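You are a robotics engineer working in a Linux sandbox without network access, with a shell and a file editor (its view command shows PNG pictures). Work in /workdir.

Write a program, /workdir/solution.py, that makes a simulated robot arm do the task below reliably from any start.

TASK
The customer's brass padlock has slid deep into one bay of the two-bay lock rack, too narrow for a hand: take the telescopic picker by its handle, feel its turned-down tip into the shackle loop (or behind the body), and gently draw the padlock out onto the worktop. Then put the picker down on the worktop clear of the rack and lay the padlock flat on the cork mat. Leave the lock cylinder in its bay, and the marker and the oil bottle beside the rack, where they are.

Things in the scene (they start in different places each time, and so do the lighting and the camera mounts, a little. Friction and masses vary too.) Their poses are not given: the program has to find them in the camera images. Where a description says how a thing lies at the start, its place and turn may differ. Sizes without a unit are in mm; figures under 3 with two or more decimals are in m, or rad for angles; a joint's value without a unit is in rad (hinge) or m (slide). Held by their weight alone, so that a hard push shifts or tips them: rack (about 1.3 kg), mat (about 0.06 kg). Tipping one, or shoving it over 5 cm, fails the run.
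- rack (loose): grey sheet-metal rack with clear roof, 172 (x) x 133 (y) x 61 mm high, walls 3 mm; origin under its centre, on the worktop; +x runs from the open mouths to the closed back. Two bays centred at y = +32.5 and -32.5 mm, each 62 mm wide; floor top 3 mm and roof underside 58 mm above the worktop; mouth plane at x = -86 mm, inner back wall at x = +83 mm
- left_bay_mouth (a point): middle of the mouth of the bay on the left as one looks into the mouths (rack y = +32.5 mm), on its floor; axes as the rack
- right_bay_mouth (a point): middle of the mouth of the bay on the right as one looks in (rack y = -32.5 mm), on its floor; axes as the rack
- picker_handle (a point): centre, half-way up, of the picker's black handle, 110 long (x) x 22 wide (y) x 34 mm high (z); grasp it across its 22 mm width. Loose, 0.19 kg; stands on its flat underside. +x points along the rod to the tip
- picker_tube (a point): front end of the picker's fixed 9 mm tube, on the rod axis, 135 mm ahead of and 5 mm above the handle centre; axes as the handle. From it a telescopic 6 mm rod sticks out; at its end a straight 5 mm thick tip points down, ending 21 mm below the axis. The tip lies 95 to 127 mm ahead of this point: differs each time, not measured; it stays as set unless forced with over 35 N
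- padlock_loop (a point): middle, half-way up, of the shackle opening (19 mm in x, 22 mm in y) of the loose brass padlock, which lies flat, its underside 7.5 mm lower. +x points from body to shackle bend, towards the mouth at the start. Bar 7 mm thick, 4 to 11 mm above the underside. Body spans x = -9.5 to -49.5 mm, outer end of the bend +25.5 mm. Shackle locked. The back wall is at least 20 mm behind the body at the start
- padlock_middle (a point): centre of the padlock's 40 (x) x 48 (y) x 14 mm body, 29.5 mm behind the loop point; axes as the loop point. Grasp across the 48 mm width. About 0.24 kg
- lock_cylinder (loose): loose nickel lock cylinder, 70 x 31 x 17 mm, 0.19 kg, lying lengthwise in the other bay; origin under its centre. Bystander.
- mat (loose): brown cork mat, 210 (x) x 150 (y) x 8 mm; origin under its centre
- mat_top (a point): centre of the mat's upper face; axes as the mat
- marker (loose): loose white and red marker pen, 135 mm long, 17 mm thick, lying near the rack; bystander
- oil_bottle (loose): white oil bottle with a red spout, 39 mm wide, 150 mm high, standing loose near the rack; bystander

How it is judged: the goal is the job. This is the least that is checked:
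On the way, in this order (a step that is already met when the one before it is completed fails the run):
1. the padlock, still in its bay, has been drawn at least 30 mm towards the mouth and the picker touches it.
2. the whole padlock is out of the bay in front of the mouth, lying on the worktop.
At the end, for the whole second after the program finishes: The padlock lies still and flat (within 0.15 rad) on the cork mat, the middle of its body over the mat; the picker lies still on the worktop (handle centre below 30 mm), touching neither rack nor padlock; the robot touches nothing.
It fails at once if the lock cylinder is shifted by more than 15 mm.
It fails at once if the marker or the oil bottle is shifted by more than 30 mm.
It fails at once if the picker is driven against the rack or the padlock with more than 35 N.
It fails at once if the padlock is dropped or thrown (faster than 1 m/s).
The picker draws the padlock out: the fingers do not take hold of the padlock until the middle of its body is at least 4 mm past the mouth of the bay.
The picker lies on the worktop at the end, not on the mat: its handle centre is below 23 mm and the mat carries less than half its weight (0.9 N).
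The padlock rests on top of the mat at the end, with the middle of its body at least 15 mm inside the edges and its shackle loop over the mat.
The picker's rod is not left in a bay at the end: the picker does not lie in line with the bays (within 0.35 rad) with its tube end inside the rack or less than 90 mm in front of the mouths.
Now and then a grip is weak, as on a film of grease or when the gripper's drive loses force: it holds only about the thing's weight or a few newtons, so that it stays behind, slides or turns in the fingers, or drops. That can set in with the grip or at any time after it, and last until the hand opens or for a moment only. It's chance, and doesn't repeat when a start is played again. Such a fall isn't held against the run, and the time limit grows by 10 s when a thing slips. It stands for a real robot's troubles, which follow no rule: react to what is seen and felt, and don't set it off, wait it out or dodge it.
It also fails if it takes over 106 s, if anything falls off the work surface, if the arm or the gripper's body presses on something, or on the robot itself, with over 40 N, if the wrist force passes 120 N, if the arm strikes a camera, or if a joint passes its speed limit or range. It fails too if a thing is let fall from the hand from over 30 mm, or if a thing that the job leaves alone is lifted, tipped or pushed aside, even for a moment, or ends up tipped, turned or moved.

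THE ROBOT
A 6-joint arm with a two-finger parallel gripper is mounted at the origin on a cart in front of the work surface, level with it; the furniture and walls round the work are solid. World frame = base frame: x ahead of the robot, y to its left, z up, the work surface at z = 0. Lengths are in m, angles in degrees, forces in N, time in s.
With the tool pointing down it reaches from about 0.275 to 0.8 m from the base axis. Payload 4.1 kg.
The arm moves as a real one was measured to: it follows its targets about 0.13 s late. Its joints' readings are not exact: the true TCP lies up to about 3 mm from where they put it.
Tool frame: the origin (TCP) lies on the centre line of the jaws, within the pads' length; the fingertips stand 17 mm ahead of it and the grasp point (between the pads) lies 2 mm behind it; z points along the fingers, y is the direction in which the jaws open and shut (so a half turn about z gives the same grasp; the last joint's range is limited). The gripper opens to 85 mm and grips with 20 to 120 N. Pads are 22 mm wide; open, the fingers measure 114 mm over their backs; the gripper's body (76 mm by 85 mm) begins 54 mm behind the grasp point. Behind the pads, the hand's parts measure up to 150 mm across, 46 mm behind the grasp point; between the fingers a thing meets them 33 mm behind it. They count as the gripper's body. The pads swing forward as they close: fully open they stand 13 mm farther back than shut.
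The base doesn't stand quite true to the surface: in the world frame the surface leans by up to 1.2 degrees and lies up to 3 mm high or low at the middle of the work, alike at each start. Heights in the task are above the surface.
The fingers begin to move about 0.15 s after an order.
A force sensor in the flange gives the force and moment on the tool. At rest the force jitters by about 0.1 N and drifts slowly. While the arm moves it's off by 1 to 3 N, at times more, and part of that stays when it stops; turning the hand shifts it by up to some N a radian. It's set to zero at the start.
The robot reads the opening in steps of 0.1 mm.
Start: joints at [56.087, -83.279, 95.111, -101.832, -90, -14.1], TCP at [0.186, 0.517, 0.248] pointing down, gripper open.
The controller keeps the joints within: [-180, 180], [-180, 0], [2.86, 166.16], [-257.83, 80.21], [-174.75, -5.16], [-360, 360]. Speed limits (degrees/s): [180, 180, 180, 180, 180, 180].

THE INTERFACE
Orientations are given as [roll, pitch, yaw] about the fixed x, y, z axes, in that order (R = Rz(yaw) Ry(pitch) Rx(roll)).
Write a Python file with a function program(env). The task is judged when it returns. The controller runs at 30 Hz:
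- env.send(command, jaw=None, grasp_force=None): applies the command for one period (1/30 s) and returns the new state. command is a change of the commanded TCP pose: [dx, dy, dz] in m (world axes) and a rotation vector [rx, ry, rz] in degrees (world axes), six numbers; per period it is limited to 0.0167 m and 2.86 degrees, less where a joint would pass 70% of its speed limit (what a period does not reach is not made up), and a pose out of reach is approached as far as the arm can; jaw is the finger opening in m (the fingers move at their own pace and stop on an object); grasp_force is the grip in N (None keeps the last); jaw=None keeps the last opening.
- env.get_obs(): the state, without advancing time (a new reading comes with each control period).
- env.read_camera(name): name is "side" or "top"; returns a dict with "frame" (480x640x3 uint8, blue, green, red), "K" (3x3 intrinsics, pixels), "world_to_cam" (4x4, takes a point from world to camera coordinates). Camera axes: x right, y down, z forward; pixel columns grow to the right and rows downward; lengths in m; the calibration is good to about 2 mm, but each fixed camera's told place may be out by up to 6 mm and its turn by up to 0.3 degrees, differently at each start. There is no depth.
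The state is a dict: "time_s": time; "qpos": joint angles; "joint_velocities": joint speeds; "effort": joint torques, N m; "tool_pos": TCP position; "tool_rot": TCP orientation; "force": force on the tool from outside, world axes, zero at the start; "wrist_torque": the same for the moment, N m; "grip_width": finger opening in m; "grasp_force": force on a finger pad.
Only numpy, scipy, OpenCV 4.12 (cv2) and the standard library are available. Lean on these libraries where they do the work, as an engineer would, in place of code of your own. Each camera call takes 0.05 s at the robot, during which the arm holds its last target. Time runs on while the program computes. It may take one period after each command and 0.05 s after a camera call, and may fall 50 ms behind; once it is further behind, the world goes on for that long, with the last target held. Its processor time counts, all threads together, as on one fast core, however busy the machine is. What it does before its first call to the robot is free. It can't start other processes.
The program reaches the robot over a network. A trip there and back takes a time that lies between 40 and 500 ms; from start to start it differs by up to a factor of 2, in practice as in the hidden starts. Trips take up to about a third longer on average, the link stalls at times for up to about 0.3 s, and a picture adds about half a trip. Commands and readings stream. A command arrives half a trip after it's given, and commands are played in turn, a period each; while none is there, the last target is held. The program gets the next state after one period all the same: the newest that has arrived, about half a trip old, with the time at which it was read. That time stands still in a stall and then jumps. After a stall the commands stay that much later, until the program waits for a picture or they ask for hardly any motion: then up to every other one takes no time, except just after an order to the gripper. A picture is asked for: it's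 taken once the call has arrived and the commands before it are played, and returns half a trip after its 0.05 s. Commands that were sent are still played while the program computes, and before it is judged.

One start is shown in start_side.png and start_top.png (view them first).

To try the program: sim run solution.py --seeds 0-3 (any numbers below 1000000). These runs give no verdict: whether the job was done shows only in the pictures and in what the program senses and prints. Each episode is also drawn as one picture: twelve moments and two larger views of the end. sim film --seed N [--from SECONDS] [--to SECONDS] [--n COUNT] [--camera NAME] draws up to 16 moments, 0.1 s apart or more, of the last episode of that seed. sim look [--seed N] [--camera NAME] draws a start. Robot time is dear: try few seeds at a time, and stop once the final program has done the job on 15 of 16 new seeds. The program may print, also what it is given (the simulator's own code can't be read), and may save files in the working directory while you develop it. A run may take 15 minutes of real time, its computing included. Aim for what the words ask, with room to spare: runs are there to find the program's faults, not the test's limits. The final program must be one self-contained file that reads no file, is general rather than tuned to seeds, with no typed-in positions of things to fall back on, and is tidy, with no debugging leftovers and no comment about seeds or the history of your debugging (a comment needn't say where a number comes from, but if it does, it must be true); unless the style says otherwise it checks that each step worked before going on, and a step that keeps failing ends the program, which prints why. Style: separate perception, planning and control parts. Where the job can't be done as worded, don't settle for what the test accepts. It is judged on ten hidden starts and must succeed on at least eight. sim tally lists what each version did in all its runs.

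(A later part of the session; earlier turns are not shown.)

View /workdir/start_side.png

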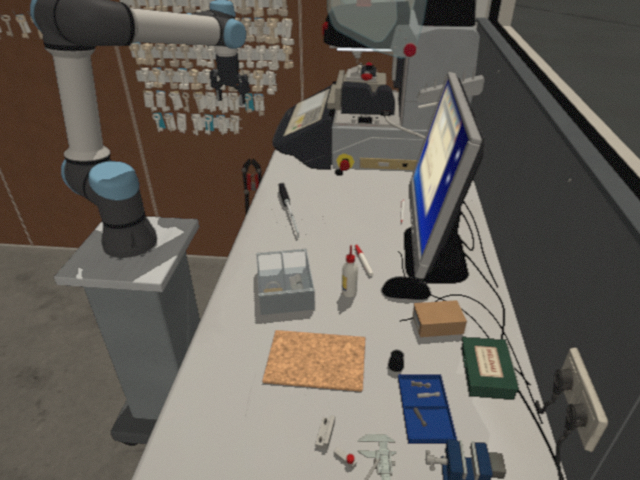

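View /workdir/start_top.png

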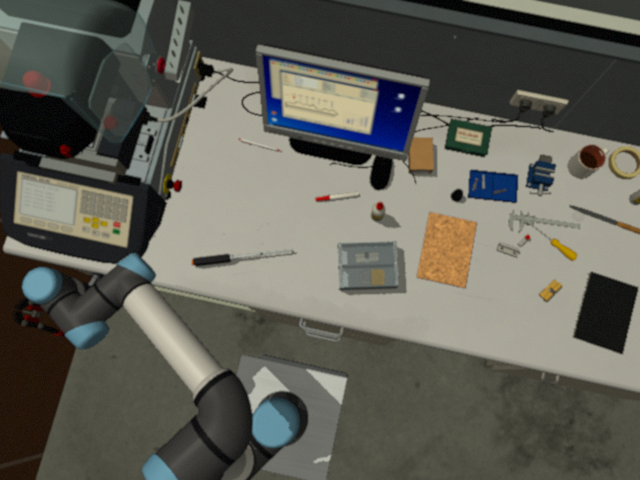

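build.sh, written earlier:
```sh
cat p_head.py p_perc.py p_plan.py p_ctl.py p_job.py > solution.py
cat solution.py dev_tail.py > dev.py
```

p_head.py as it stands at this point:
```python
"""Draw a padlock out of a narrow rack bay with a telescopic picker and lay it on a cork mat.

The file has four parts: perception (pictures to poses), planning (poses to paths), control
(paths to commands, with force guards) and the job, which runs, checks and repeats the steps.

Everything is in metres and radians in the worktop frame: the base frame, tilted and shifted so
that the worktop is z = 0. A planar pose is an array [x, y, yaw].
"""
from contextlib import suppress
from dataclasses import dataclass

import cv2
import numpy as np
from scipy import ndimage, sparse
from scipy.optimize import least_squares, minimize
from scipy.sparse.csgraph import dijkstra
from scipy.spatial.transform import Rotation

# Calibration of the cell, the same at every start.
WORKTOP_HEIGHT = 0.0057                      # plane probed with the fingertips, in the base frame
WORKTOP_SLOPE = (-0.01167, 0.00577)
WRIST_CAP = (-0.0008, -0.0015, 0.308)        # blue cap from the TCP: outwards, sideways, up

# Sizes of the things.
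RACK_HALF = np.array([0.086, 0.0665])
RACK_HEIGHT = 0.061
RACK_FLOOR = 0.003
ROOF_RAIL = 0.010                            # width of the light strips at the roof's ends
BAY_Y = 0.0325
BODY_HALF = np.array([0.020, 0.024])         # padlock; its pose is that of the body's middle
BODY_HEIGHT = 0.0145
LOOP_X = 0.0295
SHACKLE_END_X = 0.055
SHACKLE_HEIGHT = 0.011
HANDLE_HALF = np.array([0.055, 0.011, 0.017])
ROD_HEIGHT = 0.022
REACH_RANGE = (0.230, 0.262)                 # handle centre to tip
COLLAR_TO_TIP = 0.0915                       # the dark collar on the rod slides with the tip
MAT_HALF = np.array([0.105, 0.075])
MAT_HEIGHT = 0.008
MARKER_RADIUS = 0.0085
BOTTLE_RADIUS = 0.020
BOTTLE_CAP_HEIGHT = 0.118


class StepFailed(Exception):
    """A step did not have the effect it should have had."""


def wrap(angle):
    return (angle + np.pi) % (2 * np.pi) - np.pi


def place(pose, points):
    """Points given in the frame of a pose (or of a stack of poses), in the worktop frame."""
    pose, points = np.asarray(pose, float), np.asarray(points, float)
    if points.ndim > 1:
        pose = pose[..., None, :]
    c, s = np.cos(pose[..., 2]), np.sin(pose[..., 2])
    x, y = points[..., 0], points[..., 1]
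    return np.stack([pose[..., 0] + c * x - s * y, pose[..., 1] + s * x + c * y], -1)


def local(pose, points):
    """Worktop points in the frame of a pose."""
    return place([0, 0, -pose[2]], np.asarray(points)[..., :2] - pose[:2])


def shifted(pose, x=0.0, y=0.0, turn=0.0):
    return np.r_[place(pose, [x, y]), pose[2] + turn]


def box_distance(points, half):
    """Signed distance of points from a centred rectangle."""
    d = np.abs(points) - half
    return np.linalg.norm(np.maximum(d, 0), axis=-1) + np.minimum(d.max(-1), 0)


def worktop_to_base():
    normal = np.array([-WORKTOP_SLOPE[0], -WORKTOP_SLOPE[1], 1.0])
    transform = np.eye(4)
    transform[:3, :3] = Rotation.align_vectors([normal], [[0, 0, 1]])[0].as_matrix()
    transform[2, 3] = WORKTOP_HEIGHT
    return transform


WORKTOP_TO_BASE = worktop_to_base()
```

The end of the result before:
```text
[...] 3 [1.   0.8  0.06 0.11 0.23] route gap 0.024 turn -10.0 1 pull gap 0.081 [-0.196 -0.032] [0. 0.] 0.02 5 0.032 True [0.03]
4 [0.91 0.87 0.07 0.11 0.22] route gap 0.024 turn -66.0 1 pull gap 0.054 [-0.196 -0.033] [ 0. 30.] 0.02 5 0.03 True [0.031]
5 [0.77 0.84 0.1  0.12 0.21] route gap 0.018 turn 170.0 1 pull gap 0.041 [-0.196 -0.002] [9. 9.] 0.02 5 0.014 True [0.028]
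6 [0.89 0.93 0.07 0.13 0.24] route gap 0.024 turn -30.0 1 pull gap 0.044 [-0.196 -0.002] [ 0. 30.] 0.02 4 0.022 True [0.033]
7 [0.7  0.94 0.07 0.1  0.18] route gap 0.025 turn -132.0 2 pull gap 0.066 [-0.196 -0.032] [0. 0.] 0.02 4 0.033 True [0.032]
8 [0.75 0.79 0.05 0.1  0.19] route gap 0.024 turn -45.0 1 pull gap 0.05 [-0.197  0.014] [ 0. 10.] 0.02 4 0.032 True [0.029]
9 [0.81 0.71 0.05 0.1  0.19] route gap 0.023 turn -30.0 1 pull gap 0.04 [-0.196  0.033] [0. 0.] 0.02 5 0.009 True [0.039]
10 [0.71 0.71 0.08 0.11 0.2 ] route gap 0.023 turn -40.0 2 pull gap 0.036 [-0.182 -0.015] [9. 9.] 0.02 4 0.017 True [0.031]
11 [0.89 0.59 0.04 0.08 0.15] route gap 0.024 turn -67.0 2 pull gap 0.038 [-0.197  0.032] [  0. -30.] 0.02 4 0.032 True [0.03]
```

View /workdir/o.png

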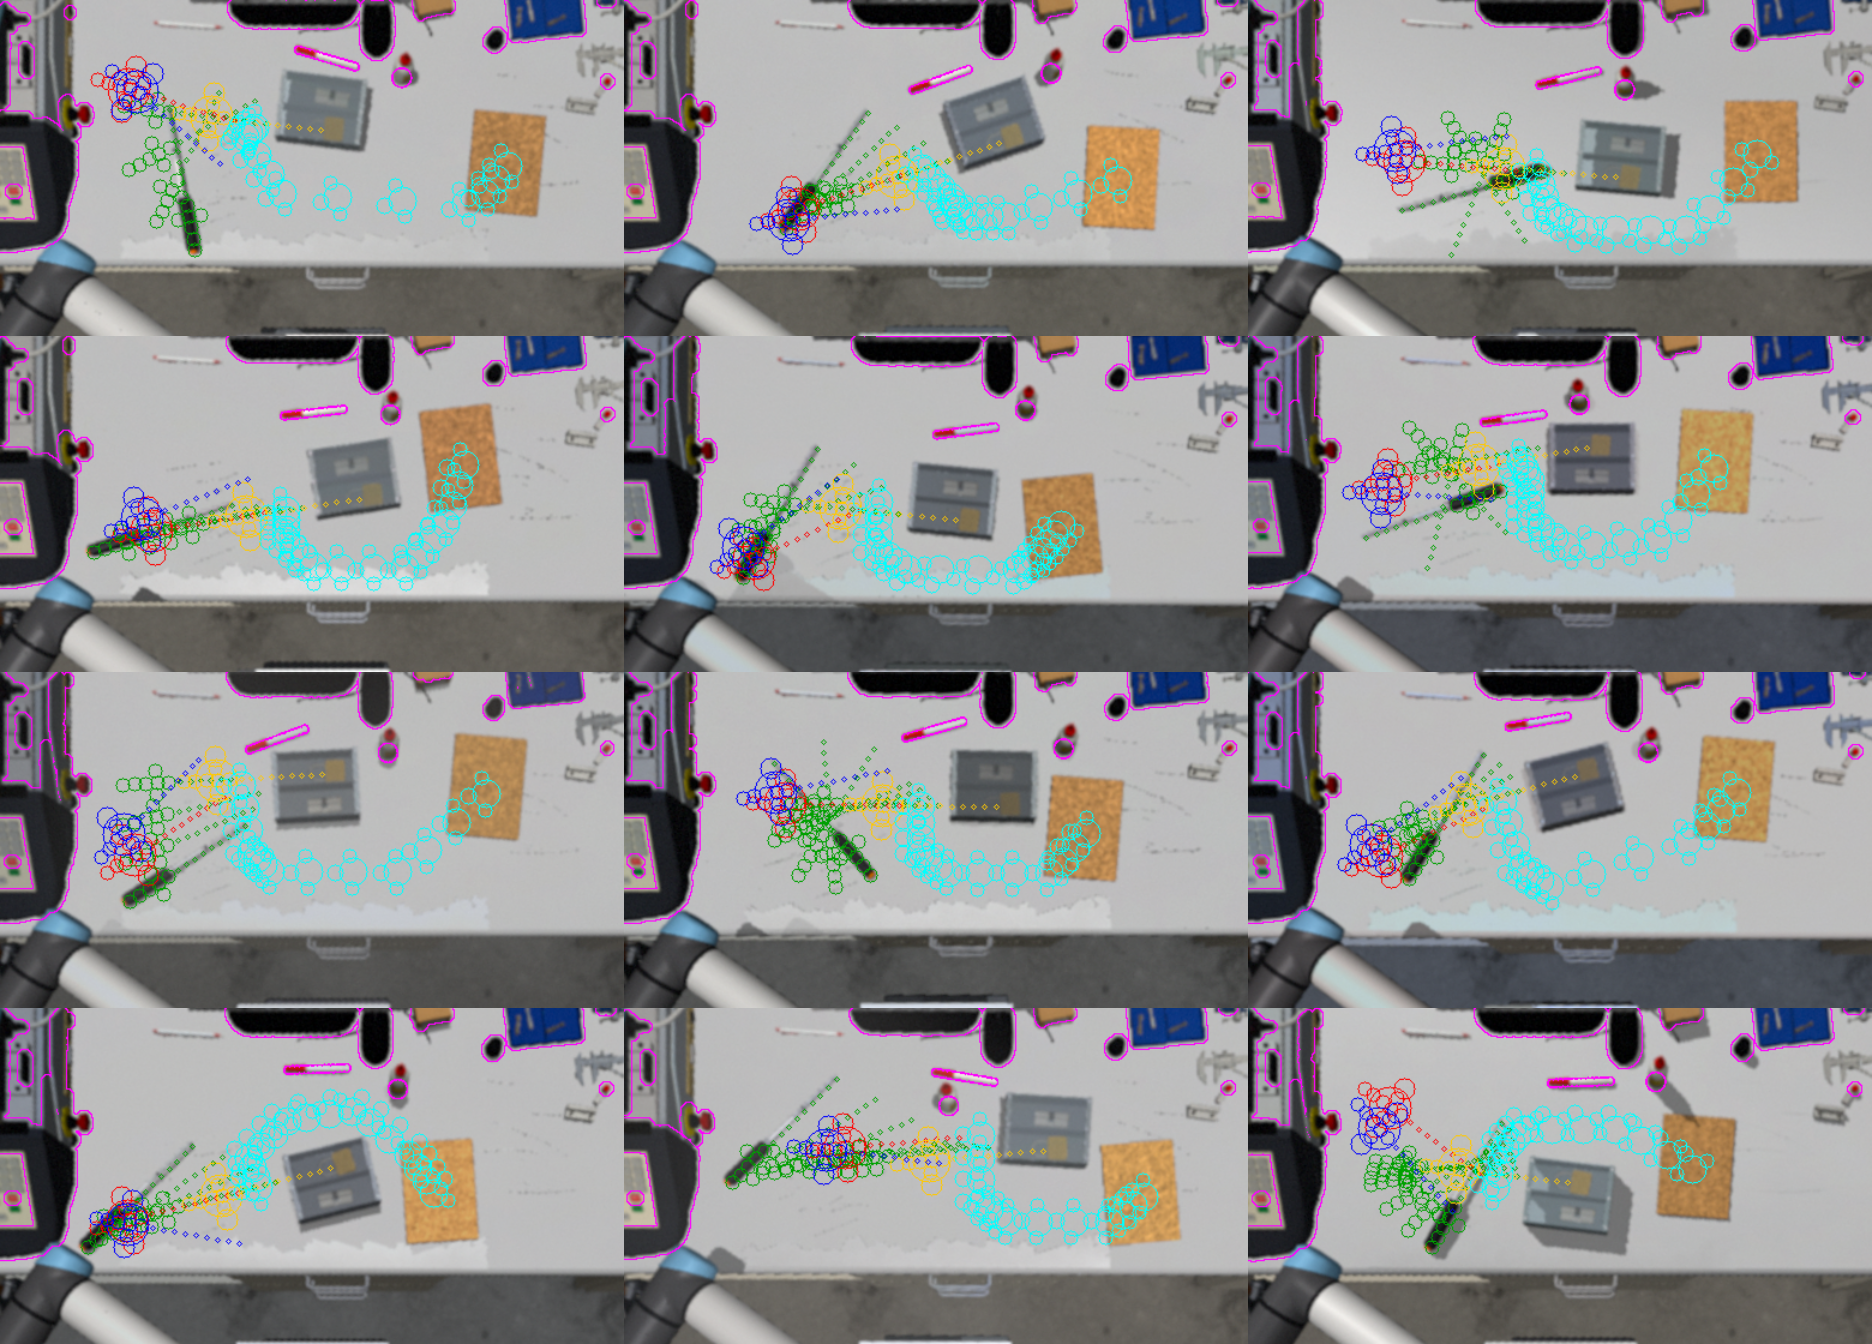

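```bash
cd /workdir; sed -i 's/^BOTTLE_RADIUS = 0.020/BOTTLE_RADIUS = 0.025                        # with an allowance: only its cap is measured/' p_head.py; sh build.sh; sim run dev.py --seeds 5-6; sim run dev.py --seeds 9-10
```

```text
seed 5: ran (47.5 s, 0.7 s of it while the program computed)
  peaks (forces smoothed over 0.04 s; joint_speed as a share of its limit): {'wrist_N': 5.77, 'joint_speed': 0.48}
  printed:
      7.1 s  weight [-0.63  0.43 -3.62  0.13 -0.   -0.03]
     12.9 s  worktop touch 1.669253524497693e-05
     18.1 s  bay touch 0.0028348049051107097
     18.1 s  the tip is in the loop
     31.2 s  the padlock is 66 mm past the mouth
     31.2 s  picker err [-2.8  1.8] 0.0 tip in padlock [48.1 -1.4] reach 0.2455
     40.7 s  carried at 0.02
     45.8 s  on mat [[-0.008, 0.009], [0.013, -0.012]]
     45.8 s  done: the padlock lies on the mat and the picker on the worktop
    data/r127261.pkl
seed 6: ran (47.69 s, 0.72 s of it while the program computed)
  peaks (forces smoothed over 0.04 s; joint_speed as a share of its limit): {'wrist_N': 5.57, 'joint_speed': 0.44}
  printed:
      7.0 s  weight [ 0.52  0.69 -2.41 -0.02 -0.01  0.03]
     10.4 s  worktop touch -0.00026384796367196134
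     16.4 s  bay touch 0.002149639604558375
     16.4 s  the tip is in the loop
     31.0 s  the padlock is 87 mm past the mouth
     31.0 s  picker err [ 2.2 -0.9] 0.1 tip in padlock [46.6 -0.8] reach 0.2385
     40.8 s  carried at 0.02
     46.0 s  on mat [[-0.007, 0.01], [0.011, -0.014]]
     46.0 s  done: the padlock lies on the mat and the picker on the worktop
    data/r210812.pkl
seed 5 drawn, picture: /workdir/pics/film_20_5.png
seed 6 drawn, picture: /workdir/pics/film_20_6.png
2 run
seed 9: ran (44.67 s, 1.52 s of it while the program computed)
  peaks (forces smoothed over 0.04 s; joint_speed as a share of its limit): {'wrist_N': 9.26, 'joint_speed': 0.34}
  printed:
      8.0 s  weight [ 0.44 -0.12 -2.58 -0.05 -0.03 -0.01]
     10.9 s  worktop touch -0.000632480947898003
     16.3 s  bay touch 0.001880033873521454
     16.3 s  the tip is in the loop
     28.7 s  the padlock is 64 mm past the mouth
     28.7 s  picker err [-2.  -1.7] 0.2 tip in padlock [46.5 -1.9] reach 0.2530
     38.4 s  carried at 0.02
     43.0 s  on mat [[0.009, -0.003], [-0.02, -0.0]]
     43.0 s  done: the padlock lies on the mat and the picker on the worktop
    data/r209635.pkl
seed 10: ran (47.25 s, 1.8 s of it while the program computed)
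  peaks (forces smoothed over 0.04 s; joint_speed as a share of its limit): {'wrist_N': 15.52, 'joint_speed': 0.37}
  printed:
      8.3 s  weight [-0.07 -0.01 -2.83 -0.04 -0.07  0.01]
     11.8 s  worktop touch -0.0008222090880188971
     16.9 s  bay touch 0.0022774767388883655
     16.9 s  the tip is in the loop
     28.6 s  the padlock is 51 mm past the mouth
     28.6 s  picker err [-4.8  2.4] 0.2 tip in padlock [44.1 -0.8] reach 0.2545
     37.5 s  carried at 0.02
    Stopped: the padlock is not in view.
    data/r76904.pkl
seed 9 drawn, picture: /workdir/pics/film_22_9.png
seed 10 drawn, picture: /workdir/pics/film_22_10.png
2 run
```

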